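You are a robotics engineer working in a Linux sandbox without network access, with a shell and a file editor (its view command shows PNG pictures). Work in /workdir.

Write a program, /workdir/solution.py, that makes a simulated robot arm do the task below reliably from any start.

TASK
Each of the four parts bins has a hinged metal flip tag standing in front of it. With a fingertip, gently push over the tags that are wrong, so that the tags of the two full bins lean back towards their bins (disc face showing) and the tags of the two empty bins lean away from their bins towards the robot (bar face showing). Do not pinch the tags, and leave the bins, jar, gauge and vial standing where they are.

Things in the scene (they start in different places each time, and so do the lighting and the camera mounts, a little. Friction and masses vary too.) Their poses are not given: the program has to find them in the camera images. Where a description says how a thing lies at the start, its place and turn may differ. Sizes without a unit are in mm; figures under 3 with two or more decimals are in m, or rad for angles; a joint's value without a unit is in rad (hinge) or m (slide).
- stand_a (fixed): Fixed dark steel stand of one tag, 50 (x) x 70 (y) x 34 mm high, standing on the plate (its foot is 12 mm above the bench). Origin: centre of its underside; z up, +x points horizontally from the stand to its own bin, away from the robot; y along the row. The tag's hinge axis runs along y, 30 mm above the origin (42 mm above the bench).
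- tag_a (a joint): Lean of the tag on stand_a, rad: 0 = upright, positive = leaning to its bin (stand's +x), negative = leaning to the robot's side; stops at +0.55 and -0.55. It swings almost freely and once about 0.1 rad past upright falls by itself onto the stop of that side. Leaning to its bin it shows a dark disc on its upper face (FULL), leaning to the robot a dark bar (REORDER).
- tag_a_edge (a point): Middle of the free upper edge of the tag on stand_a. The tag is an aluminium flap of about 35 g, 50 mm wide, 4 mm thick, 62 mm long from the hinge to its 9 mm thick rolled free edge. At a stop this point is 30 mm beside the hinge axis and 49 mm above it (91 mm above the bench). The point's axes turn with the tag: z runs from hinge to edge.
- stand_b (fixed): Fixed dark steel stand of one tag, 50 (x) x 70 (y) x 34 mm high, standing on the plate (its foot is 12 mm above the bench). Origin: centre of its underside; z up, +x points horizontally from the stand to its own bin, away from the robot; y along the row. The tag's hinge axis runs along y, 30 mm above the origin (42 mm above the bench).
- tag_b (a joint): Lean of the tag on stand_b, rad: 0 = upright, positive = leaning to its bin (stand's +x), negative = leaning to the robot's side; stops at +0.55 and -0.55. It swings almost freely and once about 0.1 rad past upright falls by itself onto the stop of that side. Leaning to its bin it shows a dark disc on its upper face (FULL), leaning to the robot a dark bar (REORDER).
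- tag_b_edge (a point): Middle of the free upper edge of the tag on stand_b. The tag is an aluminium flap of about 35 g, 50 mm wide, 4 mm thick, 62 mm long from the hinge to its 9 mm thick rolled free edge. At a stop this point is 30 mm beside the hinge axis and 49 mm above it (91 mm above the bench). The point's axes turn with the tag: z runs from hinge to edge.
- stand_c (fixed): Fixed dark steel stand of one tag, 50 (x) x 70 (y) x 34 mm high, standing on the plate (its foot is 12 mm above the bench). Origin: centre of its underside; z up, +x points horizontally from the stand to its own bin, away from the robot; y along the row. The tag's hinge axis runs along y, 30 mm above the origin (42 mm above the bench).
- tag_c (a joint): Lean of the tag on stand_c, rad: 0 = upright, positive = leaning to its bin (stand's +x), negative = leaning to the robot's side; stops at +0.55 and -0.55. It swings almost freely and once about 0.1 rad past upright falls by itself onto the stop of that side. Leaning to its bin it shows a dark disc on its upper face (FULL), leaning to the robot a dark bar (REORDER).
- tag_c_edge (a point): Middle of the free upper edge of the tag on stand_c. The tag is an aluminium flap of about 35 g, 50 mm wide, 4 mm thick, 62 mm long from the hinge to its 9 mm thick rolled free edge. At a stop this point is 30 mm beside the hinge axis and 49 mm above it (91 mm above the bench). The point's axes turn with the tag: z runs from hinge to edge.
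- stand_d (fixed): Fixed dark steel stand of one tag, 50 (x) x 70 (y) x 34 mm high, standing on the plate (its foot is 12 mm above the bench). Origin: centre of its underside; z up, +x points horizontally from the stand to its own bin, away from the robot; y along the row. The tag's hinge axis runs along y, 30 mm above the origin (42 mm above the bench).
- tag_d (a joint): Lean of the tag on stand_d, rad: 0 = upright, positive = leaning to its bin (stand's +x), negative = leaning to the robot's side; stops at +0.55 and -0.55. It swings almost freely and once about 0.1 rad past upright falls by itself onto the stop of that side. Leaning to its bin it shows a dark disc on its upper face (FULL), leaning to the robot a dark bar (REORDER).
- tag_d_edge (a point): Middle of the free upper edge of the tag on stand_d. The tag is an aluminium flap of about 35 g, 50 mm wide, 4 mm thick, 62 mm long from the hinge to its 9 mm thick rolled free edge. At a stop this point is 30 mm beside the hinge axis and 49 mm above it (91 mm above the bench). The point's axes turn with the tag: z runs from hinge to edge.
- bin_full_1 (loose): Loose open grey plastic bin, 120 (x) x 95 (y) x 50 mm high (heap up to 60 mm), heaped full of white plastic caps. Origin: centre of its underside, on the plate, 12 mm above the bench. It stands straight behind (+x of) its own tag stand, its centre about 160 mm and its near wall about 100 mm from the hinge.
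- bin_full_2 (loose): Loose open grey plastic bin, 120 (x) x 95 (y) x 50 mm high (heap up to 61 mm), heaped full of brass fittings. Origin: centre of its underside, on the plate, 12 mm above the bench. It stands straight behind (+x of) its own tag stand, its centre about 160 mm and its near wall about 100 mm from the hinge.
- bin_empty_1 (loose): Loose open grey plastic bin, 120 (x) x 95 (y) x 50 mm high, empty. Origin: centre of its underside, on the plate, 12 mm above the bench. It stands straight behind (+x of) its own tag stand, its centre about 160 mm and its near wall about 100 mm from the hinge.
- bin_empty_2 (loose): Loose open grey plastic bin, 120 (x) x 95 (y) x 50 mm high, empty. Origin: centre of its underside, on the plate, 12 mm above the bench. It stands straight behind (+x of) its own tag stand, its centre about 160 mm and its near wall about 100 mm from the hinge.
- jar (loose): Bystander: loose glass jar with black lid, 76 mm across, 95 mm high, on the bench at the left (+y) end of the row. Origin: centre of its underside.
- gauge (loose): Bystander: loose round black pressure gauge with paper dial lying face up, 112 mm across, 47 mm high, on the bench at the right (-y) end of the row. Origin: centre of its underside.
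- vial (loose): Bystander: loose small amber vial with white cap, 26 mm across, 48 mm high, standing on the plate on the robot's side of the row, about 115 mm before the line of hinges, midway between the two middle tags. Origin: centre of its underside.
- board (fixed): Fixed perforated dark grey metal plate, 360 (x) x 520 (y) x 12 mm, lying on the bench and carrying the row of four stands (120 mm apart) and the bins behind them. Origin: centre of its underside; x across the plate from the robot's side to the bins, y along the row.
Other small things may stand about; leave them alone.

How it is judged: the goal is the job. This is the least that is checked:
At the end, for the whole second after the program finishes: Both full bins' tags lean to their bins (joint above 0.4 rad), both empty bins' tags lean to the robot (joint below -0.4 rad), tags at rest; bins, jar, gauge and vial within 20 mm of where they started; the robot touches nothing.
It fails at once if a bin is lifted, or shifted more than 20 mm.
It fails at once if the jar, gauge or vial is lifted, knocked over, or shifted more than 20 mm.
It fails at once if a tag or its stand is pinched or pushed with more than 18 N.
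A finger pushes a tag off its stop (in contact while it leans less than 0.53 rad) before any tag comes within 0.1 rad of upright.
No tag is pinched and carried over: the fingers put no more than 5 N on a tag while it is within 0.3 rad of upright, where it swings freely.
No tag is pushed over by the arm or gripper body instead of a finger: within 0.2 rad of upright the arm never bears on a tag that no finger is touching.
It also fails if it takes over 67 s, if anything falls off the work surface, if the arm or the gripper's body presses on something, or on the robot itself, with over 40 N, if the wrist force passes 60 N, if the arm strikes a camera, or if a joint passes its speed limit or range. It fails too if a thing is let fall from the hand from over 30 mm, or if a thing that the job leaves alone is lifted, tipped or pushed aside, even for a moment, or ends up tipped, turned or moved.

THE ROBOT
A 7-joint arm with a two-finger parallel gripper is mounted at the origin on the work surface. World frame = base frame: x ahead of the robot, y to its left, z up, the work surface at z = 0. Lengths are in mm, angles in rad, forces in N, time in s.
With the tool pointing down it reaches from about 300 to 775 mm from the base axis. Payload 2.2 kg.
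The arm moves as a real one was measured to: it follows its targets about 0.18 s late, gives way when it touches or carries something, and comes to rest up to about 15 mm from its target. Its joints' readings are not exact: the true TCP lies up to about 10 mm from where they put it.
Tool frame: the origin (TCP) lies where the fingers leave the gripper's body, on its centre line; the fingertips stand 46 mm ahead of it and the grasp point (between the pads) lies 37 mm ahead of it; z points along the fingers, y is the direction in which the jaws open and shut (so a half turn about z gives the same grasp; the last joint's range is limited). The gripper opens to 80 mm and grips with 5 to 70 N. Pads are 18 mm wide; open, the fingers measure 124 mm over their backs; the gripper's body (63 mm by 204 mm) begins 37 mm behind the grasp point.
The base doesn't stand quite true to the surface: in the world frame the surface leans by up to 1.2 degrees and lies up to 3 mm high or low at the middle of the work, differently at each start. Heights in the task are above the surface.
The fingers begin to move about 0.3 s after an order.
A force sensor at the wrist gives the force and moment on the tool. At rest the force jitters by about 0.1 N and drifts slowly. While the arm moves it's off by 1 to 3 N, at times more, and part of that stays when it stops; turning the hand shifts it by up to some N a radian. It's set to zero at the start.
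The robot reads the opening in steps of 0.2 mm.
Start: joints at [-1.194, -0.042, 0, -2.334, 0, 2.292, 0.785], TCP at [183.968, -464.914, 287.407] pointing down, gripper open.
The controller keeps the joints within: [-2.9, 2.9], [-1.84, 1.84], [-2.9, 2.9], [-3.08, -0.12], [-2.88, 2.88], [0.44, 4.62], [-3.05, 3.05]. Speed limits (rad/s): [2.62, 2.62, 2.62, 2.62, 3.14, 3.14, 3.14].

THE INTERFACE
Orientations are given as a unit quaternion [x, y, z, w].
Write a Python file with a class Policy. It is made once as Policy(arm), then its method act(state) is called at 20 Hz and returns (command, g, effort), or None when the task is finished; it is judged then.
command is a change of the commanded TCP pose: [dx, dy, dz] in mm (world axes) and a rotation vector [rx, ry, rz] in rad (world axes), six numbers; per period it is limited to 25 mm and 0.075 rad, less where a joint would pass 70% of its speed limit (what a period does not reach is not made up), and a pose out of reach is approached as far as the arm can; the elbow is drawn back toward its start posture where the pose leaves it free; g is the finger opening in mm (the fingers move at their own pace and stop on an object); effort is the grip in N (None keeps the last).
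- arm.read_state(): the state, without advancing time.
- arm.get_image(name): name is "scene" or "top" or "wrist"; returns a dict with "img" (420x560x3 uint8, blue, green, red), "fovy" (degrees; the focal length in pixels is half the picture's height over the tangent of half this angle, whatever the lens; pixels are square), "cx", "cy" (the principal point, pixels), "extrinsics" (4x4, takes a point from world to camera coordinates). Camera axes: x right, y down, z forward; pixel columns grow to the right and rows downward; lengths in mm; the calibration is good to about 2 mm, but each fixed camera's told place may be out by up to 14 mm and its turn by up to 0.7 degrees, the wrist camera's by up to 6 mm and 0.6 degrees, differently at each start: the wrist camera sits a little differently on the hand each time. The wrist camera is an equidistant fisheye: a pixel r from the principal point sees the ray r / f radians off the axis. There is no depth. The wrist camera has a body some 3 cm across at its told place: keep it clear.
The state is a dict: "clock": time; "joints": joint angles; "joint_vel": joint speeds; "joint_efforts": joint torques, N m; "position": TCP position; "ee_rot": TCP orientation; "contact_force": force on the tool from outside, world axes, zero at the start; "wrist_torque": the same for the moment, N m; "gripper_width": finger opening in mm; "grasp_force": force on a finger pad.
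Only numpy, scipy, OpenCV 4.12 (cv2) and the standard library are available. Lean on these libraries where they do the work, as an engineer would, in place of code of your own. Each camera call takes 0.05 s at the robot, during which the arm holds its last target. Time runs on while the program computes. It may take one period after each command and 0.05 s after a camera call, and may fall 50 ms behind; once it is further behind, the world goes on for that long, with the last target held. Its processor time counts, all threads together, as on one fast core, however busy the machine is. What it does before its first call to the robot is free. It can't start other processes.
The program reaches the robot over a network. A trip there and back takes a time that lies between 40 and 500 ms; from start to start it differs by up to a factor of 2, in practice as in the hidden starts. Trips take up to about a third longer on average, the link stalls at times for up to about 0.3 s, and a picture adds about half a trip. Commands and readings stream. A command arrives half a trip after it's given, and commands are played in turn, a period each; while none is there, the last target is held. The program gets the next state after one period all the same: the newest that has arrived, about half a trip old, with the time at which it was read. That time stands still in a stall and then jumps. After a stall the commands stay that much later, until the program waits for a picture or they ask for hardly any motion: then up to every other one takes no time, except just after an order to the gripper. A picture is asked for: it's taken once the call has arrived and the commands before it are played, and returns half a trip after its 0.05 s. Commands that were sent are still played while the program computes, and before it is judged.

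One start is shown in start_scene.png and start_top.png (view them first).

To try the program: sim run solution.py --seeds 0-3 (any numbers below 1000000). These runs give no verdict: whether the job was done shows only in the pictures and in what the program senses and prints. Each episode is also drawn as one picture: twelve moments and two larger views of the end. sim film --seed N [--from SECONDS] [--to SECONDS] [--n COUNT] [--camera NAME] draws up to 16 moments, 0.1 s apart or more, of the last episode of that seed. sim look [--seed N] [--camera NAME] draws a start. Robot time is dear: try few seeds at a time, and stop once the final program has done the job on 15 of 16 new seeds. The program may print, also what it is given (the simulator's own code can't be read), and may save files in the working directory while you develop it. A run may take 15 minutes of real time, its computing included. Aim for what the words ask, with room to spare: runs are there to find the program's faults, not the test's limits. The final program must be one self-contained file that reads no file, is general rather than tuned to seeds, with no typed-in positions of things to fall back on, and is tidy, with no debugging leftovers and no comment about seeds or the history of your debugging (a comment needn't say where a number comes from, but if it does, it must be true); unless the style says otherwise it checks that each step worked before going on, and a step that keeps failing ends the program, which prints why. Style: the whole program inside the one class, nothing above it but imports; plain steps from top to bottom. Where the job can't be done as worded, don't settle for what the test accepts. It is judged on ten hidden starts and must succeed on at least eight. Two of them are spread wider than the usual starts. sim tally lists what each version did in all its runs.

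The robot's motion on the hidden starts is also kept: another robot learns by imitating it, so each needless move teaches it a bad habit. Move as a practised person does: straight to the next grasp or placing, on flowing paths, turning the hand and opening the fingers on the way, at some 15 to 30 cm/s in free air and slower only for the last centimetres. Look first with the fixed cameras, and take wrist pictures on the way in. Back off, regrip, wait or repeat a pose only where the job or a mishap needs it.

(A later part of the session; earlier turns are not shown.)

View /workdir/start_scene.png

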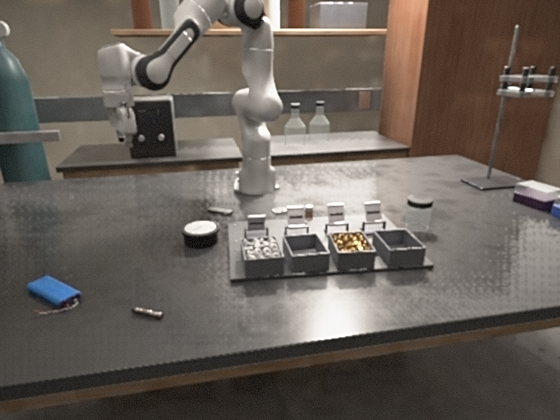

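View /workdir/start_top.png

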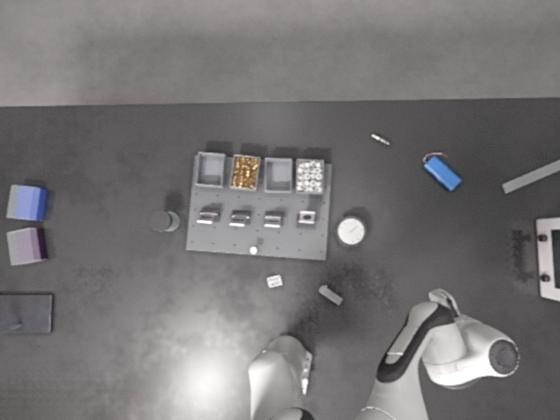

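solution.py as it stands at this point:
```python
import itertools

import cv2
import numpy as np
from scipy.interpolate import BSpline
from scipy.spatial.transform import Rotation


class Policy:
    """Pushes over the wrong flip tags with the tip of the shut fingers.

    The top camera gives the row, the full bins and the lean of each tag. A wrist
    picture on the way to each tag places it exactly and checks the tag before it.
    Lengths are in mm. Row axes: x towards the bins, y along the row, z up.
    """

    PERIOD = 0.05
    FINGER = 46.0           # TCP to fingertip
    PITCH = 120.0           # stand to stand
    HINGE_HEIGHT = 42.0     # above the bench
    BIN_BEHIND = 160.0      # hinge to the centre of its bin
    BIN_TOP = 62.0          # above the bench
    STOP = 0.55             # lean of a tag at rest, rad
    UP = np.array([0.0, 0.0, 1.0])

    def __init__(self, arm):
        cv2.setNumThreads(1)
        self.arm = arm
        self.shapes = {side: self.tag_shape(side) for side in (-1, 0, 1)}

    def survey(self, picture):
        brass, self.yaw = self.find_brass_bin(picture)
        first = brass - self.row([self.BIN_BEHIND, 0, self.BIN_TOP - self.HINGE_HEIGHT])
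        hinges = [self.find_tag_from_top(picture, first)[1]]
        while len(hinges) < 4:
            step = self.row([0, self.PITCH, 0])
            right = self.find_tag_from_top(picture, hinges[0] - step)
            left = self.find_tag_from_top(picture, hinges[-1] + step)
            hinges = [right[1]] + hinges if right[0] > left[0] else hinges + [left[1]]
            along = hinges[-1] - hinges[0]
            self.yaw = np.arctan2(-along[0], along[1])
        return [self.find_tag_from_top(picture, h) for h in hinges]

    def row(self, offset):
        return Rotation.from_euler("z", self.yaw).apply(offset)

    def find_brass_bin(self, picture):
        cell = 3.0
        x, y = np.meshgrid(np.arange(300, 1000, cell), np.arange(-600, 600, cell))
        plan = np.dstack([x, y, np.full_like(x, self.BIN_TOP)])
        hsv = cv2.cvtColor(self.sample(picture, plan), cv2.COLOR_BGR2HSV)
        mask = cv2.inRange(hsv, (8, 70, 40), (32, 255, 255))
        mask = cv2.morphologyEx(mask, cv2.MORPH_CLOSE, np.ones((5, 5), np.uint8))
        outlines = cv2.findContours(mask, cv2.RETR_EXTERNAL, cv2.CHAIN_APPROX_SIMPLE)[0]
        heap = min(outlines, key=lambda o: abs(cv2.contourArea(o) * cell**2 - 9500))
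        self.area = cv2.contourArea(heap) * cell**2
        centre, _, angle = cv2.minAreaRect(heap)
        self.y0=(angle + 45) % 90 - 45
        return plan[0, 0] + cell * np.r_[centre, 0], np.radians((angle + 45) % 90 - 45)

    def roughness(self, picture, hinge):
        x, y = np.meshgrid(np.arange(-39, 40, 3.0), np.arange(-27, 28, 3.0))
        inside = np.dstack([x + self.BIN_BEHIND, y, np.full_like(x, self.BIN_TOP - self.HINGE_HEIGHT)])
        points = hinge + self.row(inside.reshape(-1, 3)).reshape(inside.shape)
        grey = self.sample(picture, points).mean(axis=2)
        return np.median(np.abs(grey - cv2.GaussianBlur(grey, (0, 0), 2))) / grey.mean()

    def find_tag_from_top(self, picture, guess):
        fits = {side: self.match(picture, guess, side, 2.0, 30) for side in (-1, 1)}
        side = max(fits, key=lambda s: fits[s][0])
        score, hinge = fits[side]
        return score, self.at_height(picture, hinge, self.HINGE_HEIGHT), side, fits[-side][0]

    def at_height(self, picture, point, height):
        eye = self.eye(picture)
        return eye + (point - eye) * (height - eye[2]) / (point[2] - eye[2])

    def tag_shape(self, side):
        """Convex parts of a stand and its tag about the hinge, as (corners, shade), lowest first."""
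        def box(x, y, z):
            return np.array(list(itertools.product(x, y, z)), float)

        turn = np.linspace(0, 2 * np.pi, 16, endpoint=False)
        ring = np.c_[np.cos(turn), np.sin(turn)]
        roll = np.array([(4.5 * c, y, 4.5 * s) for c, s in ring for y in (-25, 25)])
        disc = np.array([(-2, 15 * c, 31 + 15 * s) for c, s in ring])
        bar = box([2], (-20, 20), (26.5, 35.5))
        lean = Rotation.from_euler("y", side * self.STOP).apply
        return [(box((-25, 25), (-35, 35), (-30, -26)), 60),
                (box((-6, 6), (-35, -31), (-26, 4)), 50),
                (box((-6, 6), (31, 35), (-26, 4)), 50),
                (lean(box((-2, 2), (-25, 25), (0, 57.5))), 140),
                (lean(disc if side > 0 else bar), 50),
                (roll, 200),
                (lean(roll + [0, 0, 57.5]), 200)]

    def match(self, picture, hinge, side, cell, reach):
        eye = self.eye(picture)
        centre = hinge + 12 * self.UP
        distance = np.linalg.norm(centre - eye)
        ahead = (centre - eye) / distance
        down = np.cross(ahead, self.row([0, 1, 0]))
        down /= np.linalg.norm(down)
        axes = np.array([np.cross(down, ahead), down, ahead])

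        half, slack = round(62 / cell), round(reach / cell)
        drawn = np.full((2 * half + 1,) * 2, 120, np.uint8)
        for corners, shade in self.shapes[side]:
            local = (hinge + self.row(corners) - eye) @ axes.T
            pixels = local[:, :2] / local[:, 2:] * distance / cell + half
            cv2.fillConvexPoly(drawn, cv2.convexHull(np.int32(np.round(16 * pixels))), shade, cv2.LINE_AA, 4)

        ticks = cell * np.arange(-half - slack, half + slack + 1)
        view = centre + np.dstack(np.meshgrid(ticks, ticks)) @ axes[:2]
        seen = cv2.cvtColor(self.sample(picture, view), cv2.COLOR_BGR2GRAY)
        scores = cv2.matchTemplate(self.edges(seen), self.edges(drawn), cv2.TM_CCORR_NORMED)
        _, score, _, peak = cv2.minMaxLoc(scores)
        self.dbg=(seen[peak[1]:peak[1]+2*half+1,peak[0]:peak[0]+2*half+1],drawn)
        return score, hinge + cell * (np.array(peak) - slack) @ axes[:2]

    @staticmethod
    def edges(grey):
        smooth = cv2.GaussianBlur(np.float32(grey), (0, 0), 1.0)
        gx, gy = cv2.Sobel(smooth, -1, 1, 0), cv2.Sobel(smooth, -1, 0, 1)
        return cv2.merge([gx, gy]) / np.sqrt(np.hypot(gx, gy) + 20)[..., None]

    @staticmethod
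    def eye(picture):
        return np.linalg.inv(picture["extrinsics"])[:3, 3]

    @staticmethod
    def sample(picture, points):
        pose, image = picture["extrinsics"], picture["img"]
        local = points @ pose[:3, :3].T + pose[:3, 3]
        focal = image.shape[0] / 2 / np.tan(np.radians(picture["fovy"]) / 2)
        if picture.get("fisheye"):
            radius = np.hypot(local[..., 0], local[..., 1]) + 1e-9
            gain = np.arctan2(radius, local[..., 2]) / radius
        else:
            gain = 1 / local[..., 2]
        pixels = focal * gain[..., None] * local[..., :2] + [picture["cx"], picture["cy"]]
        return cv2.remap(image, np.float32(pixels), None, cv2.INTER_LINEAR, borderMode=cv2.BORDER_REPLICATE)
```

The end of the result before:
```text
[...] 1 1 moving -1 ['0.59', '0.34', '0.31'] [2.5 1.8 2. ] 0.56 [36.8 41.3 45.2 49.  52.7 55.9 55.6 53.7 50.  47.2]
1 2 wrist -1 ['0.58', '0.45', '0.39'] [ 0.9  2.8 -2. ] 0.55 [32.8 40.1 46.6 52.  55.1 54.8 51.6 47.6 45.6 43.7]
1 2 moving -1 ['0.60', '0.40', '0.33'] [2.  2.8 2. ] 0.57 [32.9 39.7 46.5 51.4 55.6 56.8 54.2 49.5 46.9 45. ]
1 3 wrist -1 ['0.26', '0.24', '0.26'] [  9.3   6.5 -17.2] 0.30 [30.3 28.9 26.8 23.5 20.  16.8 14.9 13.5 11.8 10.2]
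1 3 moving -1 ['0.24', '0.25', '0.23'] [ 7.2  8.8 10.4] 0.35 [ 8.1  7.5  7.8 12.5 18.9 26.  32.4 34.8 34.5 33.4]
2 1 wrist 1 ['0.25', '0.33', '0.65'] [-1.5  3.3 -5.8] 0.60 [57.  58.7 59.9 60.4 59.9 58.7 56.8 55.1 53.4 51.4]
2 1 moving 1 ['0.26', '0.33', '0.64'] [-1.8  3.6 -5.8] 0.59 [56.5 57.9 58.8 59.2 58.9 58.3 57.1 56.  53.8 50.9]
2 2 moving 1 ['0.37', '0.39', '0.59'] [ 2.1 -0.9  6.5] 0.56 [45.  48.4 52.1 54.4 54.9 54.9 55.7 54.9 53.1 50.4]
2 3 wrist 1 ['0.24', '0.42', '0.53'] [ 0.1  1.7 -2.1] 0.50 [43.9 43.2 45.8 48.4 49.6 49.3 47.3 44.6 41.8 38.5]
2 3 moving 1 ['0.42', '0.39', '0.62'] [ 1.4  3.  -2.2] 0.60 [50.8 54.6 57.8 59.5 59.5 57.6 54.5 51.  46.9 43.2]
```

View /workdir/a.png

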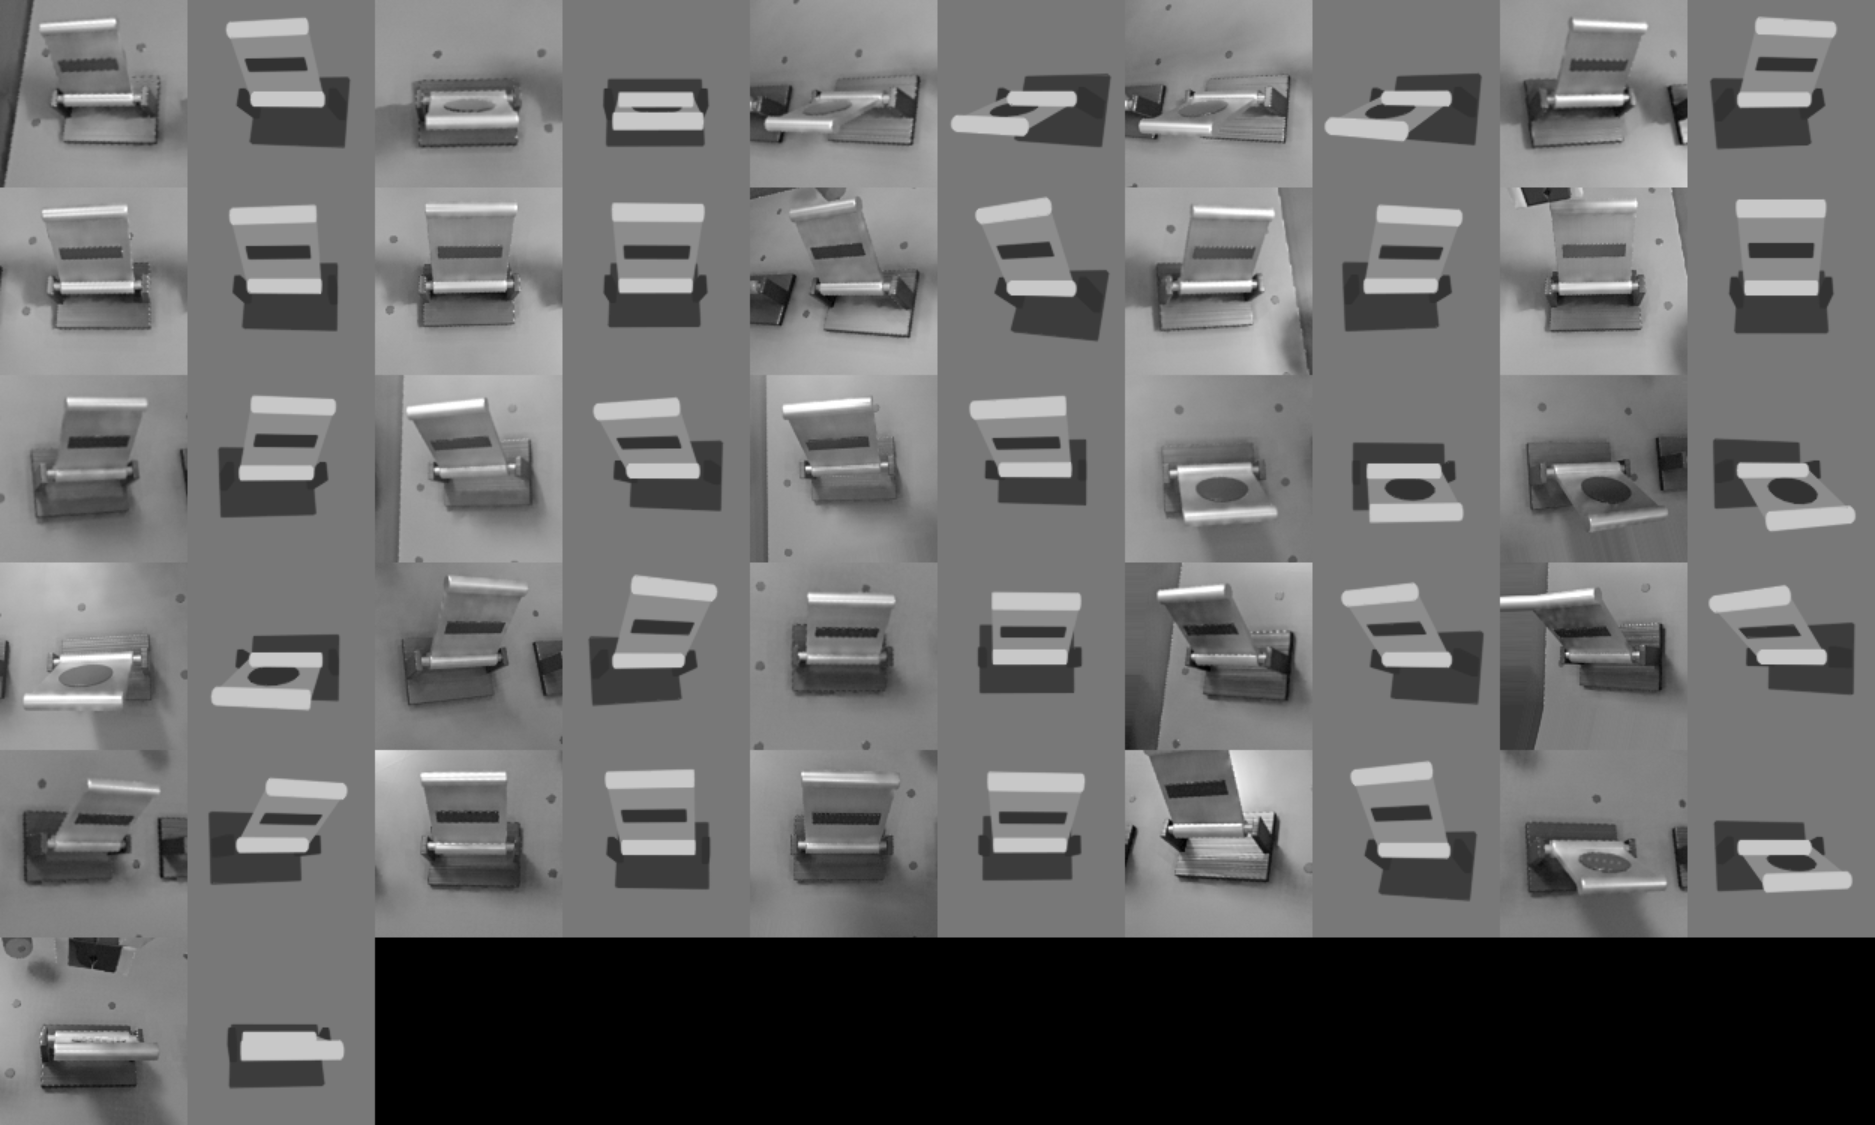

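```bash
cd /workdir; python3 - <<'E'
s=open('solution.py').read()
s=s.replace("drawn = np.full((2 * half + 1,) * 2, 120, np.uint8)","drawn = np.full((3 * (2 * half + 1),) * 2, 120, np.uint8)")
s=s.replace("pixels = local[:, :2] / local[:, 2:] * distance / cell + half","pixels = 3 * (local[:, :2] / local[:, 2:] * distance / cell + half) + 1")
s=s.replace("cv2.convexHull(np.int32(np.round(16 * pixels))), shade, cv2.LINE_AA, 4)","cv2.convexHull(np.int32(np.round(pixels))), shade)\n        drawn = cv2.resize(drawn, (2 * half + 1,) * 2, interpolation=cv2.INTER_AREA)")
open('solution.py','w').write(s)
E
cat > t2.py <<'E'
import pickle,glob,cv2,numpy as np,time,itertools
from solution import Policy,Rotation
np.set_printoptions(precision=1,suppress=True,linewidth=170)
P=Policy(None)
q=dict(dr=16,dc=32,bl=20,bw=4.5,bc=31,br=4.5,rr=4.5,bt=4,cx=6,cy=31,sb=60,sc=50,sf=140,sm=50,sr=200,sh=200)
def shape(side):
    box=lambda x,y,z:np.array(list(itertools.product(x,y,z)),float)
    t=np.linspace(0,2*np.pi,16,endpoint=False);ring=np.c_[np.cos(t),np.sin(t)]
    roll=lambda r:np.array([(r*c,y,r*s) for c,s in ring for y in(-25,25)])
    disc=np.array([(-2,q['dr']*c,q['dc']+q['dr']*s) for c,s in ring]);bar=box([2],(-q['bl'],q['bl']),(q['bc']-q['bw'],q['bc']+q['bw']))
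    L=Rotation.from_euler('y',side*.55).apply
    return [(box((-25,25),(-35,35),(-30,-30+q['bt'])),q['sb']),(box((-q['cx'],q['cx']),(-q['cy']-4,-q['cy']),(-26,4)),q['sc']),(box((-q['cx'],q['cx']),(q['cy'],q['cy']+4),(-26,4)),q['sc']),
     (L(box((-2,2),(-25,25),(0,57.5))),q['sf']),(L(disc if side>0 else bar),q['sm']),(roll(q['br']),q['sh']),(L(roll(q['rr'])+[0,0,57.5]),q['sr'])]
S=[]
for n,f in enumerate(sorted(glob.glob('data/w_*'))):
    o=pickle.load(open(f,'rb'))[0];r=P.survey(o[0]['top'])
    for i,a in enumerate(r):
      for j,v in enumerate(o[1:]):
        c=dict(v['moving'],fisheye=1);e=P.eye(c)
        if abs(e[1]-a[1][1])>0.62*(e[2]-70):continue
        h=P.at_height(c,P.match(c,a[1],a[2],1.25,35)[1],42);h=P.match(c,h,a[2],1.,10)[1]
        S.append([c,h,a[2],P.yaw,(n,i,j),a[1],P.yaw])
def refit(pr):
    for s in S:
        best=(0,)
        for y in s[6]+np.radians([-4,-2,0,2,4]):
            P.yaw=y
            for z in range(28,60,2):
                sc,h=P.match(s[0],P.at_height(s[0],s[1],z),s[2],1.,4)
                if sc>best[0]:best=(sc,h,y)
        s[1],s[3]=best[1:]
        if pr:print(s[4],s[2],'%.2f'%best[0],s[1]-s[5],round(np.degrees(s[3]-s[6])))
def J():
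    P.shapes={s:shape(s) for s in(-1,0,1)};t=0
    for s in S:P.yaw=s[3];t+=P.match(s[0],s[1],s[2],1.,3)[0]
    return t/len(S)
for it in range(3):
    J();refit(0);b=J()
    for k in q:
        st=15 if k[0]=='s' else .5
        for d in(st,-st):
            while 1:
                q[k]+=d;j=J()
                if j>b+2e-4 and 0<=q[k]<=255:b=j
                else:q[k]-=d;break
    print(b,q)
J();refit(1)
E
python3 t2.py
```

```text
0.6582782495589483 {'dr': 16.0, 'dc': 32.0, 'bl': 20.0, 'bw': 4.5, 'bc': 30.0, 'br': 3.0, 'rr': 2.5, 'bt': 8.0, 'cx': 6.5, 'cy': 30.5, 'sb': 60, 'sc': 50, 'sf': 110, 'sm': 20, 'sr': 245, 'sh': 215}
0.6883461872736613 {'dr': 16.0, 'dc': 32.0, 'bl': 19.5, 'bw': 4.5, 'bc': 29.5, 'br': 3.0, 'rr': 2.5, 'bt': 8.0, 'cx': 6.5, 'cy': 29.5, 'sb': 60, 'sc': 50, 'sf': 110, 'sm': 20, 'sr': 245, 'sh': 215}
0.6889088579586574 {'dr': 16.0, 'dc': 32.0, 'bl': 19.5, 'bw': 4.5, 'bc': 29.5, 'br': 3.0, 'rr': 2.5, 'bt': 8.0, 'cx': 6.5, 'cy': 29.5, 'sb': 60, 'sc': 50, 'sf': 110, 'sm': 20, 'sr': 245, 'sh': 215}
(0, 0, 0) -1 0.63 [ -8.2 -11.   12. ] 0
(0, 1, 0) 1 0.74 [-13.1 -14.    6. ] 2
(0, 1, 1) 1 0.59 [-8.1 -6.2  8. ] 0
(0, 1, 2) 1 0.60 [-9.3 -4.5  8. ] 0
(0, 2, 1) -1 0.74 [ -9.1 -10.2   8. ] 0
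(0, 2, 2) -1 0.73 [-11.1 -10.1   6. ] 0
(0, 2, 3) -1 0.57 [-6.5 -5.2  8. ] 2
(0, 3, 1) -1 0.66 [-11.1 -16.4  10. ] 0
(0, 3, 3) -1 0.68 [ -9.4 -11.3   8. ] 2
(1, 0, 0) -1 0.73 [ 13.  -14.3  10. ] 2
(1, 0, 1) -1 0.64 [21.3 -4.4 14. ] 2
(1, 0, 2) -1 0.64 [17.6 -5.3  8. ] 2
(1, 1, 1) 1 0.76 [ 12.8 -10.7   6. ] 2
(1, 1, 2) 1 0.70 [ 11.  -12.3   8. ] 2
(1, 1, 3) 1 0.71 [14.7 -8.7  4. ] 2
(2, 0, 0) -1 0.79 [ 0.5 -0.7 14. ] 0
(2, 1, 0) -1 0.69 [ 0.5 -6.3 10. ] 0
(2, 1, 1) -1 0.79 [ 4.4  2.7 12. ] 0
(2, 1, 2) -1 0.78 [ 2.9  2.6 10. ] 0
(2, 2, 1) 1 0.69 [ 2.  -1.8  8. ] 0
(2, 2, 3) 1 0.62 [2.7 3.1 4. ] 0
```

```bash
cd /workdir; python3 - <<'E'
s=open('t2.py').read()
s=s[:s.index('for it in range(3)')]
s+='''
def tri():
    Z={}
    for key in set(s[4][:2] for s in S):
        g=[s for s in S if s[4][:2]==key];A=0;b=0
        if len(g)<2:continue
        for s in g:
            e=P.eye(s[0]);d=s[1]-e;d/=np.linalg.norm(d);M=np.eye(3)-np.outer(d,d);A=A+M;b=b+M@e
        Z[key]=round(np.linalg.solve(A,b)[2]-42,1)
    print(sorted(Z.items()))
for u in [dict(br=4,rr=4.5,bt=4),dict(br=3.5,rr=3.5,bt=4),dict(br=3.5,rr=4,bt=6),dict(br=3,rr=3,bt=4)]:
    q.update(bl=19.5,bc=30,cx=6.5,cy=30,sf=120,sm=30,sr=200,sh=200,**u);J();refit(0);refit(0);print(u,J());tri()
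    for n in range(3):print(np.array([s[1][2]-42 for s in S if s[4][0]==n]))
'''
open('t3.py','w').write(s)
E
python3 t3.py
```

```text
{'br': 4, 'rr': 4.5, 'bt': 4} 0.5805769179548536
[((0, 1), np.float64(-6.1)), ((0, 2), np.float64(-2.9)), ((0, 3), np.float64(-9.5)), ((1, 0), np.float64(-4.5)), ((1, 1), np.float64(-3.7)), ((2, 1), np.float64(-6.9)), ((2, 2), np.float64(-6.0))]
[10.  2.  4.  2.  6.  4. 14. 10.  6.]
[ 6. 10. 10. -2.  2.  0.]
[ 8. 10. 10.  6.  2.  2.]
{'br': 3.5, 'rr': 3.5, 'bt': 4} 0.6439133598690941
[((0, 1), np.float64(-5.9)), ((0, 2), np.float64(-2.9)), ((0, 3), np.float64(-9.5)), ((1, 0), np.float64(-4.5)), ((1, 1), np.float64(-3.6)), ((2, 1), np.float64(-6.9)), ((2, 2), np.float64(-8.9))]
[10.  6. 10.  2.  8.  4.  6. 10.  6.]
[ 8. 14. 10.  2.  2.  2.]
[14. 10. 12.  8.  6.  4.]
{'br': 3.5, 'rr': 4, 'bt': 6} 0.6181692566190448
[((0, 1), np.float64(-5.9)), ((0, 2), np.float64(-2.9)), ((0, 3), np.float64(-9.5)), ((1, 0), np.float64(-4.5)), ((1, 1), np.float64(-3.6)), ((2, 1), np.float64(-6.9)), ((2, 2), np.float64(-9.0))]
[10.  6.  8.  2.  6.  6.  8. 10.  6.]
[ 8. 12. 10.  0.  2.  2.]
[12.  10.  10.   8.   2.   4.2]
{'br': 3, 'rr': 3, 'bt': 4} 0.666109391621181
[((0, 1), np.float64(-5.1)), ((0, 2), np.float64(-2.9)), ((0, 3), np.float64(-9.5)), ((1, 0), np.float64(-4.5)), ((1, 1), np.float64(-1.8)), ((2, 1), np.float64(-6.9)), ((2, 2), np.float64(-9.0))]
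[10.   6.  10.   8.5  8.   6.   8.   8.   8. ]
[10. 14. 12.  6.  6.  4.]
[14. 10. 12. 10.  6.  6.]
```

```bash
cd /workdir; cat > holes.py <<'E'
import pickle,glob,cv2,numpy as np
from scipy.optimize import least_squares
from solution import Policy,Rotation
np.set_printoptions(precision=1,suppress=True,linewidth=170)
def holes(P,c,centre,show=False):
    """board-in-told-world pose from the hole grid"""
    x,y=np.meshgrid(np.arange(-140,140,.7),np.arange(-270,270,.7),indexing='ij')
    pts=np.r_[centre[:2],12]+P.row(np.c_[x.ravel(),y.ravel(),0*x.ravel()]).reshape(*x.shape,3)
    g=cv2.cvtColor(P.sample(c,pts),cv2.COLOR_BGR2GRAY)
    t=np.full((21,21),200,np.uint8);cv2.circle(t,(10,10),4,100,-1);t=cv2.GaussianBlur(t,(0,0),1)
    m=cv2.matchTemplate(g,t,cv2.TM_CCOEFF_NORMED);pk=np.argwhere((m==cv2.dilate(m,np.ones((21,21))))&(m>.72))+10
    if len(pk)<6:return None
    loc=np.c_[x[pk[:,0],pk[:,1]],y[pk[:,0],pk[:,1]]];W=pts[pk[:,0],pk[:,1]]
    if show:print(loc.T)
    pitch=np.array([60,80.]);best=max(loc,key=lambda o:(np.abs((loc-o+pitch/2)%pitch-pitch/2).max(1)<9).sum())
    ok=np.abs((loc-best+pitch/2)%pitch-pitch/2).max(1)<12
    G=np.c_[np.round((loc[ok]-best)/pitch)*pitch+best,np.zeros(ok.sum())];e=P.eye(c);d=W[ok]-e;d/=np.linalg.norm(d,axis=1)[:,None]
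    if ok.sum()<6:return None
    def res(p):
        w=np.r_[centre[:2],12]+p[:3]+Rotation.from_rotvec(p[3:]).apply(P.row(G))-e;return ((w/np.linalg.norm(w,axis=1)[:,None]-d)*350).ravel()
    r=least_squares(res,np.zeros(6),loss='soft_l1',f_scale=.5)
    n=Rotation.from_rotvec(r.x[3:]).apply([0,0,1]);o=np.r_[centre[:2],12]+r.x[:3]
    return (lambda h:o[2]-(n[:2]@(h[:2]-o[:2]))/n[2]-12),np.degrees(r.x[3:]),ok.sum(),np.median(np.abs(r.fun))
if __name__=='__main__':
  P=Policy(None)
  for n,f in enumerate(sorted(glob.glob('data/w_*'))):
    o=pickle.load(open(f,'rb'))[0];r=P.survey(o[0]['top']);cen=np.mean([a[1] for a in r],0)
    for j,v in enumerate(o[1:]):
        h=holes(P,dict(v['wrist'],fisheye=1),cen,n==0 and j==1)
        if h:print(n,j,np.array([h[0](a[1]) for a in r]),h[1:])
E
python3 holes.py
```

```text
0 0 [-0.5 -1.  -1.5 -2. ] (array([-0.3, -0.4,  1.2]), np.int64(17), np.float64(0.09682017222702455))
[[-124.6 -122.5 -120.4 -116.2 -114.1 -112.7  -62.3  -58.8  -56.7  -54.6   -4.2    2.1   58.1   60.2   61.6   63.7   65.1]
 [ 222.8  143.    63.2  -97.1 -176.2 -256.   144.4  -15.9  -96.4 -175.5  226.3  -15.2  147.2   66.7  -13.8  -95.  -175.5]]
0 1 [1.  1.4 1.8 2.3] (array([ 0. , -0.8,  1.3]), np.int64(17), np.float64(0.13384276964752695))
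0 2 [0.2 0.5 1.  1.5] (array([ 0.1, -0.7,  1.3]), np.int64(15), np.float64(0.14104173907820705))
0 3 [0.9 1.5 2.2 2.9] (array([ 0.1, -0.9,  1.3]), np.int64(12), np.float64(0.1314844762113465))
1 0 [ 0.  -1.6 -3.2 -4.8] (array([-0.6,  0.5,  2.3]), np.int64(11), np.float64(0.07206086429159542))
1 1 [ 2.   0.8 -0.3 -1.5] (array([-0.5,  0.1,  2.3]), np.int64(17), np.float64(0.1714062277979586))
1 2 [ 1.9  0.6 -0.8 -2. ] (array([-0.8, -0.7,  2.4]), np.int64(6), np.float64(0.12481481012020165))
1 3 [ 1.7  0.7 -0.3 -1.2] (array([-0.5,  0. ,  2.5]), np.int64(15), np.float64(0.13220290417075287))
2 0 [ 4.1  1.7 -0.6 -3. ] (array([-1.1,  0. , -0.3]), np.int64(16), np.float64(0.1317584894034735))
2 1 [6.6 4.8 3.1 1.2] (array([-0.8, -0.2, -0.2]), np.int64(16), np.float64(0.11419443049427158))
2 2 [ 5.6  3.6  1.7 -0.4] (array([-1. ,  0.1, -0. ]), np.int64(10), np.float64(0.08933486777296384))
2 3 [6.8 5.1 3.5 1.8] (array([-0.7, -0.5, -0.2]), np.int64(12), np.float64(0.12728231413409452))
```

```bash
cd /workdir; cat > solution.py <<'E'
import itertools

import cv2
import numpy as np
from scipy.interpolate import BSpline
from scipy.spatial.transform import Rotation


class Policy:
    """Pushes over the wrong flip tags with the tip of the shut fingers.

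    The top camera gives the row, the full bins and the lean of each tag. Wrist
    pictures on the way place each tag exactly and check that it has fallen over.
    Lengths are in mm. Row axes: x towards the bins, y along the row, z up.
    A tag's side is +1 when it leans to its bin, -1 to the robot and 0 upright.
    """

    class Failure(Exception):
        """A step did not work and the job cannot go on."""

    PERIOD = 0.05
    UP = np.array([0.0, 0.0, 1.0])
    FINGER = 46.0           # TCP to fingertip
    PITCH = 120.0           # stand to stand
    HINGE_HEIGHT = 42.0     # above the bench
    BIN_TOP = np.array([160.0, 0.0, 20.0])  # from a hinge, in row axes
    STOP = 0.55             # lean of a tag at rest, rad

    TRAVEL_SPEED = 280.0
    PICTURE_SPEED = 130.0
    ACCELERATION = 900.0
    TURN_RATE = 1.2
    LOOK_HEIGHT = 105.0     # fingertip above the hinges for a wrist picture
    LOOK_SHORT = 45.0       # that picture is asked for this far short of the tag
    GRIP = 10.0
    FORCE_LIMIT = 8.0
    TRIES = 3
    MIN_TOP_SCORE = 0.55
    MIN_WRIST_SCORE = 0.3

    # Control points of a push: fingertip ahead of the hinge in the direction of the push,
    # fingertip above the hinge, speed. The finger drops in behind the rolled edge, takes it
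    # just past upright and rises as the tag falls away, so it never holds it on the far stop.
    STROKE = ((-62, 78, 170), (-60, 34, 90), (-30, 33, 70), (8, 35, 70), (12, 80, 140))

    def __init__(self, arm):
        cv2.setNumThreads(1)
        self.arm = arm
        self.shapes = {side: self.tag_shape(side) for side in (-1, 0, 1)}
        self.steps = self.job()
        self.state = None
        self.tip = None     # commanded fingertip position
        self.hand = None    # commanded orientation
        self.yaw = None     # turn of the row about z

    def act(self, state):
        self.state = state
        try:
            command = next(self.steps, None)
        except self.Failure as failure:
            print(f"Stopped: {failure}")
            return None
        return None if command is None else (command, 0.0, self.GRIP)

    # ---- The job ----

    def job(self):
        self.tip = self.state["position"] - self.FINGER * self.UP
        self.hand = Rotation.from_quat(self.state["ee_rot"])

        # 1. Read the row with the top camera. Tags count from the right, where the arm starts.
        hinges, sides, wanted = self.survey()
        wrong = [i for i in range(4) if sides[i] != wanted[i]]
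        print(f"Tags lean {sides} and should lean {wanted}.")

        picture = None
        for i, following in itertools.zip_longest(wrong, wrong[1:]):
            # 2. Go to the tag, turning and shutting the hand, unless the last picture shows it.
            if picture is None:
                yield from self.travel(self.look_point(hinges[i], wanted[i]))
                yield from self.await_shut_fingers()
                picture = self.wrist_picture()

            for _ in range(self.TRIES):
                # 3. Place the tag from the wrist picture. The rest of the row shifts with it.
                hinge = self.place_tag(picture, hinges[i])
                hinges += hinge - hinges[i]

                # 4. Push it over and carry on up, towards the next tag if there is one.
                if following is None:
                    leave = hinge + self.row([10 * wanted[i], 0, self.LOOK_HEIGHT])
                else:
                    leave = self.look_point(hinge + self.row([0, self.PITCH, 0]), wanted[following])
                yield from self.push(hinge, wanted[i], leave, stop=following is None)

                # 5. Check that it lies on the other stop.
                picture = self.wrist_picture()
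                if self.see_tag(picture, hinge)[0] == wanted[i]:
                    break
                print(f"Tag {i} has not gone over.")
            else:
                raise self.Failure(f"tag {i} still leans the wrong way after {self.TRIES} pushes")

            if following != i + 1:
                picture = None

        print("All tags lean the right way.")

    # ---- Motion ----

    def row(self, offset):
        """Turns an offset from row axes into world axes."""
        return Rotation.from_euler("z", self.yaw).apply(offset)

    def look_point(self, hinge, side):
        return hinge + self.row([-15 * side, -self.LOOK_SHORT, self.LOOK_HEIGHT])

    def travel(self, goal):
        """Goes straight to a point above the tags."""
        points = [self.tip, (self.tip + goal) / 2, goal]
        yield from self.follow(points, [self.TRAVEL_SPEED] * 3, self.PICTURE_SPEED)

    def await_shut_fingers(self):
        deadline = self.state["clock"] + 3.0
        while self.state["gripper_width"] > 15:
            if self.state["clock"] > deadline:
                raise self.Failure("the fingers do not shut")
            yield np.zeros(6)

    def push(self, hinge, side, leave, stop):
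        """Sweeps the fingertip through a tag and up to `leave`; backs out if it meets a hard thing."""
        stroke = [hinge + self.row([side * ahead, 0, up]) for ahead, up, _ in self.STROKE]
        speeds = [self.PICTURE_SPEED, *(speed for _, _, speed in self.STROKE), self.TRAVEL_SPEED]
        free_force = self.state["contact_force"]
        for command in self.follow([self.tip, *stroke, leave], speeds, 20.0 if stop else self.PICTURE_SPEED):
            yield command
            if np.linalg.norm(self.state["contact_force"] - free_force) > self.FORCE_LIMIT:
                print("The finger met something hard; backing out.")
                clear = self.state["position"] - self.FINGER * self.UP + self.row([-10 * side, 0, 5])
                above = np.r_[clear[:2], leave[2]]
                yield from self.follow([self.tip, clear, above, leave], [150.0] * 4, 20.0)
                return

    def follow(self, points, speeds, end_speed):
        """Commands along a smooth curve, with the hand turning to point down, jaws along the row."""
        knots = np.r_[0, 0, np.linspace(0, 1, len(points) - 1), 1, 1]
        curve = BSpline(knots, np.c_[points, speeds], 2)(np.linspace(0, 1, 400))
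        gaps = np.linalg.norm(np.diff(curve[:, :3], axis=0), axis=1)
        gone = np.r_[0, np.cumsum(gaps)]
        length = gone[-1]

        square = Rotation.from_euler("xz", [np.pi, self.yaw])
        turn = (square * self.hand.inv()).as_rotvec()
        start_speed = self.PICTURE_SPEED if self.moving() else 20.0
        speed = np.minimum.reduce([
            curve[:, 3],
            np.sqrt(start_speed**2 + 2 * self.ACCELERATION * gone),
            np.sqrt(end_speed**2 + 2 * self.ACCELERATION * (length - gone)),
            np.full_like(gone, self.TURN_RATE * length / (np.linalg.norm(turn) + 1e-6))])
        times = np.r_[0, np.cumsum(2 * gaps / (speed[1:] + speed[:-1]))]

        marks = np.interp(np.linspace(0, times[-1], int(times[-1] / self.PERIOD) + 2), times, gone)
        for before, mark in zip(marks, marks[1:]):
            target = np.array([np.interp(mark, gone, axis) for axis in curve[:, :3].T])
            shift, twist = target - self.tip, turn * (mark - before) / length
            self.tip, self.hand = target, Rotation.from_rotvec(twist) * self.hand
            yield np.r_[shift, twist]

    def moving(self):
        return np.abs(self.state["joint_vel"]).max() > 0.05

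    # ---- Top camera ----

    def survey(self):
        """Returns the four hinges, the side each tag leans to and the side it should lean to."""
        for _ in range(self.TRIES):
            try:
                picture = self.arm.get_image("top")
                hinges, sides = self.find_row(picture)
                return hinges, sides, self.read_bins(picture, hinges)
            except self.Failure as failure:
                last_failure = failure
        raise last_failure

    def find_row(self, picture):
        """Starts at the tag in front of the brass bin and adds the better neighbour until there are four."""
        brass, self.yaw = self.find_brass_bin(picture)
        hinges = [self.find_tag(picture, brass - self.row(self.BIN_TOP))[2]]
        while len(hinges) < 4:
            step = self.row([0, self.PITCH, 0])
            right_score, _, right = self.find_tag(picture, hinges[0] - step)
            left_score, _, left = self.find_tag(picture, hinges[-1] + step)
            hinges = [right, *hinges] if right_score > left_score else [*hinges, left]
            along = hinges[-1] - hinges[0]
            self.yaw = np.arctan2(-along[0], along[1])

        scores, sides, hinges = zip(*(self.find_tag(picture, hinge) for hinge in hinges))
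        if min(scores) < self.MIN_TOP_SCORE:
            raise self.Failure("the top camera does not show a row of four tags")
        return np.array(hinges), list(sides)

    def find_brass_bin(self, picture):
        """Returns the centre and the turn of the brass-coloured patch that is the size of a heap."""
        cell, heap_area = 3.0, 8500.0
        x, y = np.meshgrid(np.arange(300, 1000, cell), np.arange(-600, 600, cell))
        plan = np.dstack([x, y, np.full_like(x, self.HINGE_HEIGHT + self.BIN_TOP[2])])
        hsv = cv2.cvtColor(self.sample(picture, plan), cv2.COLOR_BGR2HSV)
        mask = cv2.inRange(hsv, (8, 70, 40), (32, 255, 255))
        mask = cv2.morphologyEx(mask, cv2.MORPH_CLOSE, np.ones((5, 5), np.uint8))
        outlines = cv2.findContours(mask, cv2.RETR_EXTERNAL, cv2.CHAIN_APPROX_SIMPLE)[0]
        misfits = [abs(cv2.contourArea(outline) * cell**2 / heap_area - 1) for outline in outlines]
        if min(misfits, default=1) > 0.6:
            raise self.Failure("the top camera does not show the bin of brass fittings")
        centre, _, angle = cv2.minAreaRect(outlines[np.argmin(misfits)])
        return plan[0, 0] + cell * np.r_[centre, 0], np.radians((angle + 45) % 90 - 45)

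    def find_tag(self, picture, guess):
        """Returns the score, side and hinge of the best tag near `guess` in the top picture."""
        fits = {side: self.match(picture, guess, side, cell=2.0, reach=30) for side in (-1, 1)}
        side = max(fits, key=lambda side: fits[side][0])
        score, hinge = fits[side]
        return score, side, self.at_height(picture, hinge, self.HINGE_HEIGHT)

    def read_bins(self, picture, hinges):
        """Returns +1 for a full bin and -1 for an empty one: a heap looks rough, a bare floor smooth."""
        x, y = np.meshgrid(np.arange(-39, 40, 3.0), np.arange(-27, 28, 3.0))
        inside = self.row(self.BIN_TOP) + np.dstack([x, y]) @ self.row(np.eye(3)[:2])
        roughness = []
        for hinge in hinges:
            grey = self.sample(picture, hinge + inside).mean(axis=2)
            roughness.append(np.median(np.abs(grey - cv2.GaussianBlur(grey, (0, 0), 2))))
        _, empty, full, _ = sorted(roughness)
        if full < 1.3 * empty:
            raise self.Failure("the full bins cannot be told from the empty ones")
        return [1 if value >= full else -1 for value in roughness]

    # ---- Wrist camera ----

    def wrist_picture(self):
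        return dict(self.arm.get_image("wrist"), fisheye=True)

    def see_tag(self, picture, guess):
        """Returns the side and hinge of the tag near `guess` in a wrist picture."""
        fits = {side: self.match(picture, guess, side, cell=1.5, reach=39) for side in self.shapes}
        side = max(fits, key=lambda side: fits[side][0])
        score, hinge = fits[side]
        if score < self.MIN_WRIST_SCORE:
            raise self.Failure("the wrist camera does not show the tag")
        return side, self.at_height(picture, hinge, guess[2])

    def place_tag(self, picture, guess):
        """Returns the hinge of a tag, at a height between its known one and the one its size shows."""
        side, hinge = self.see_tag(picture, guess)
        hinge = self.match(picture, hinge, side, cell=1.2, reach=10)[1]
        fits = [self.match(picture, self.at_height(picture, hinge, height), side, cell=1.2, reach=4)
                for height in self.HINGE_HEIGHT + np.arange(-16, 17, 4)]
        hinge = max(fits, key=lambda fit: fit[0])[1]
        return self.at_height(picture, hinge, 0.6 * hinge[2] + 0.4 * self.HINGE_HEIGHT)

    # ---- Matching a drawn tag to a picture ----

    def tag_shape(self, side):
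        """Convex parts of a stand and its tag about the hinge, as (corners, shade), lowest first."""
        def box(x, y, z):
            return np.array(list(itertools.product(x, y, z)), float)

        ring = [(np.cos(a), np.sin(a)) for a in np.linspace(0, 2 * np.pi, 16, endpoint=False)]
        roll = np.array([(4.5 * c, y, 4.5 * s) for c, s in ring for y in (-25, 25)])
        disc = np.array([(-2, 16 * c, 32 + 16 * s) for c, s in ring])
        bar = box([2], (-20, 20), (26, 35))
        lean = Rotation.from_euler("y", side * self.STOP).apply
        return [(box((-25, 25), (-35, 35), (-30, -26)), 60),
                (box((-6, 6), (-35, -31), (-26, 4)), 50),
                (box((-6, 6), (31, 35), (-26, 4)), 50),
                (lean(box((-2, 2), (-25, 25), (0, 57.5))), 130),
                (lean(disc if side > 0 else bar), 40),
                (roll, 200),
                (lean(roll + [0, 0, 57.5]), 200)]

    def match(self, picture, hinge, side, cell, reach):
        """Slides a drawing of the tag across the line of sight; returns the best score and hinge.

        Drawing and picture are compared in a view aimed at the tag, `cell` mm to the pixel.
        """
        eye = self.eye(picture)
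        centre = hinge + 12 * self.UP
        distance = np.linalg.norm(centre - eye)
        ahead = (centre - eye) / distance
        down = np.cross(ahead, self.row([0, 1, 0]))
        down /= np.linalg.norm(down)
        axes = np.array([np.cross(down, ahead), down, ahead])

        half, slack = round(62 / cell), round(reach / cell)
        drawn = np.full((2 * half + 1,) * 2, 120, np.uint8)
        row_axes = self.row(np.eye(3))
        for corners, shade in self.shapes[side]:
            local = (hinge + corners @ row_axes - eye) @ axes.T
            pixels = local[:, :2] / local[:, 2:] * distance / cell + half
            outline = cv2.convexHull(np.int32(np.round(16 * pixels)))
            cv2.fillConvexPoly(drawn, outline, shade, cv2.LINE_AA, shift=4)

        ticks = cell * np.arange(-half - slack, half + slack + 1)
        view = centre + np.dstack(np.meshgrid(ticks, ticks)) @ axes[:2]
        seen = cv2.cvtColor(self.sample(picture, view), cv2.COLOR_BGR2GRAY)
        scores = cv2.matchTemplate(self.edges(seen), self.edges(drawn), cv2.TM_CCORR_NORMED)
        _, score, _, peak = cv2.minMaxLoc(scores)
        return score, hinge + cell * (np.array(peak) - slack) @ axes[:2]

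    @staticmethod
    def edges(grey):
        """Brightness gradients, with the strong ones damped so that glints do not dominate."""
        smooth = cv2.GaussianBlur(np.float32(grey), (0, 0), 1.0)
        gx, gy = cv2.spatialGradient(np.uint8(smooth))
        gx, gy = np.float32(gx), np.float32(gy)
        return cv2.merge([gx, gy]) / np.sqrt(cv2.magnitude(gx, gy) + 20)[..., None]

    @staticmethod
    def eye(picture):
        return np.linalg.inv(picture["extrinsics"])[:3, 3]

    def at_height(self, picture, point, height):
        """Moves a point along its line of sight to the given height."""
        eye = self.eye(picture)
        return eye + (point - eye) * (height - eye[2]) / (point[2] - eye[2])

    @staticmethod
    def sample(picture, points):
        """Returns the colours that a picture shows at a grid of world points."""
        pose, image = picture["extrinsics"], picture["img"]
        local = points @ pose[:3, :3].T + pose[:3, 3]
        focal = image.shape[0] / 2 / np.tan(np.radians(picture["fovy"]) / 2)
        if picture.get("fisheye"):
            radius = np.hypot(local[..., 0], local[..., 1]) + 1e-9
            gain = np.arctan2(radius, local[..., 2]) / radius
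        else:
            gain = 1 / local[..., 2]
        pixels = focal * gain[..., None] * local[..., :2] + [picture["cx"], picture["cy"]]
        return cv2.remap(image, np.float32(pixels), None, cv2.INTER_LINEAR, borderMode=cv2.BORDER_REPLICATE)
E
python3 - <<'E'
s=open('/workdir/solution.py').read()
s=s.replace('''        gx, gy = cv2.spatialGradient(np.uint8(smooth))
        gx, gy = np.float32(gx), np.float32(gy)
''','''        gx, gy = cv2.Sobel(smooth, -1, 1, 0), cv2.Sobel(smooth, -1, 0, 1)
''')
open('/workdir/solution.py','w').write(s)
E
cat > tail.py <<'E'

import pickle,time
Base=Policy
class Policy(Base):
    def __init__(s,arm):
        super().__init__(arm);s.L=dict(st=[],pics=[],push=[],see=[])
    def survey(s):
        gi=s.arm.get_image
        class A:
            def get_image(_,n):
                p=gi(n);s.L['pics'].append((n,s.state['clock'],p));return p
        s.arm=A();r=super().survey();s.L['survey']=(r[0].copy(),r[1],r[2],s.yaw);return r
    def push(s,h,side,leave,stop):
        s.L['push'].append((s.state['clock'],h.copy(),side));yield from super().push(h,side,leave,stop)
    def see_tag(s,p,g):
        s.L['see'].append((len(s.L['pics'])-1,g.copy()));return super().see_tag(p,g)
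    def act(s,st):
        r=super().act(st);s.L['st'].append((st,s.tip.copy()))
        if r is None: pickle.dump(s.L,open('data/r_%d.pkl'%(time.time()*1000),'wb'))
        return r
E
cat > dev.sh <<'E'
cat solution.py tail.py > dev.py; for s in "$@"; do sim run dev.py --seeds $s; mv data/r_*.pkl data/s_$s.pkl; done
E
cat > plot.py <<'E'
import pickle,sys,cv2,numpy as np
from scipy.spatial.transform import Rotation as R
ims=[];sp=[]
for sd in sys.argv[1:]:
    L=pickle.load(open('data/s_%s.pkl'%sd,'rb'));yaw=L['survey'][3]
    t=np.array([s['clock'] for s,_ in L['st']]);M=np.array([s['position']+R.from_quat(s['ee_rot']).apply([0,0,46]) for s,_ in L['st']]);C=np.array([c for _,c in L['st']])
    F=np.array([s['contact_force'] for s,_ in L['st']])
    im=np.full((150,1920,3),255,np.uint8);ok=np.diff(t)>0;v=np.linalg.norm(np.diff(M,axis=0),axis=1)[ok]/np.diff(t)[ok]
    cv2.polylines(im,[np.int32(np.c_[t[1:][ok]*120,149-v*.4])],0,(0,0,0));cv2.polylines(im,[np.int32(np.c_[t*120,149-np.linalg.norm(F,axis=1)*10])],0,(0,0,255))
    for n,tt,_ in L['pics']:cv2.line(im,(int(tt*120),0),(int(tt*120),150),(0,200,0))
    sp.append(im)
    for t0,h,side in L['push']:
        k=(t>=t0)&(t<t0+3.2);f=lambda X:R.from_euler('z',-yaw).apply(X[k]-h)*[side,1,1]
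        im=np.full((400,384,3),255,np.uint8);px=lambda u,z:np.int32(np.c_[230+np.array(u)*2.8,380-np.array(z)*2.8])
        for a in(-.55,.1,.55):
            e=px([0,57.5*np.sin(a)],[0,57.5*np.cos(a)]);cv2.polylines(im,[e],0,(150,150,150),2);cv2.circle(im,tuple(map(int,e[1])),13,(150,150,150))
        m,c=f(M),f(C)
        cv2.polylines(im,[px(c[:,0],c[:,2])],0,(255,0,0))
        for d in(-9,9):cv2.polylines(im,[px(m[:,0]+d,m[:,2])],0,(0,0,255))
        low=m[:,2]<55
        cv2.putText(im,'%s s%+d y %.0f..%.0f zmin %.0f umax %.0f'%(sd,side,m[low,1].min(),m[low,1].max(),m[:,2].min(),m[m[:,2]<50,0].max()),(5,15),0,.5,(0,0,0));ims.append(im)
ims+=[ims[0]*0]*(-len(ims)%5)
cv2.imwrite('a.png',np.vstack([np.hstack(ims[i:i+5]) for i in range(0,len(ims),5)]+sp))
E
sh dev.sh 0 1 2; python3 plot.py 0 1 2
```

View /workdir/a.png

```text
seed 0: ran (5.58 s)
  peaks (forces smoothed over 0.04 s; joint_speed as a share of its limit): {'wrist_N': 1.75, 'joint_speed': 0.14}
  printed:
    Tags lean [-1, -1, 1, -1] and should lean [-1, 1, -1, 1].
    Stopped: the wrist camera does not show the tag
seed 0 drawn, picture: /workdir/pics/film_16_0.png
1 run
seed 1: ran (6.48 s)
  peaks (forces smoothed over 0.04 s; joint_speed as a share of its limit): {'wrist_N': 1.71, 'joint_speed': 0.22}
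  printed:
    Tags lean [1, -1, -1, -1] and should lean [1, -1, -1, 1].
    Stopped: the wrist camera does not show the tag
seed 1 drawn, picture: /workdir/pics/film_17_1.png
1 run
seed 2: ran (5.33 s)
  peaks (forces smoothed over 0.04 s; joint_speed as a share of its limit): {'wrist_N': 1.69, 'joint_speed': 0.15}
  printed:
    Tags lean [-1, 1, -1, -1] and should lean [1, 1, -1, -1].
    All tags lean the right way.
seed 2 drawn, picture: /workdir/pics/film_18_2.png
1 run
```

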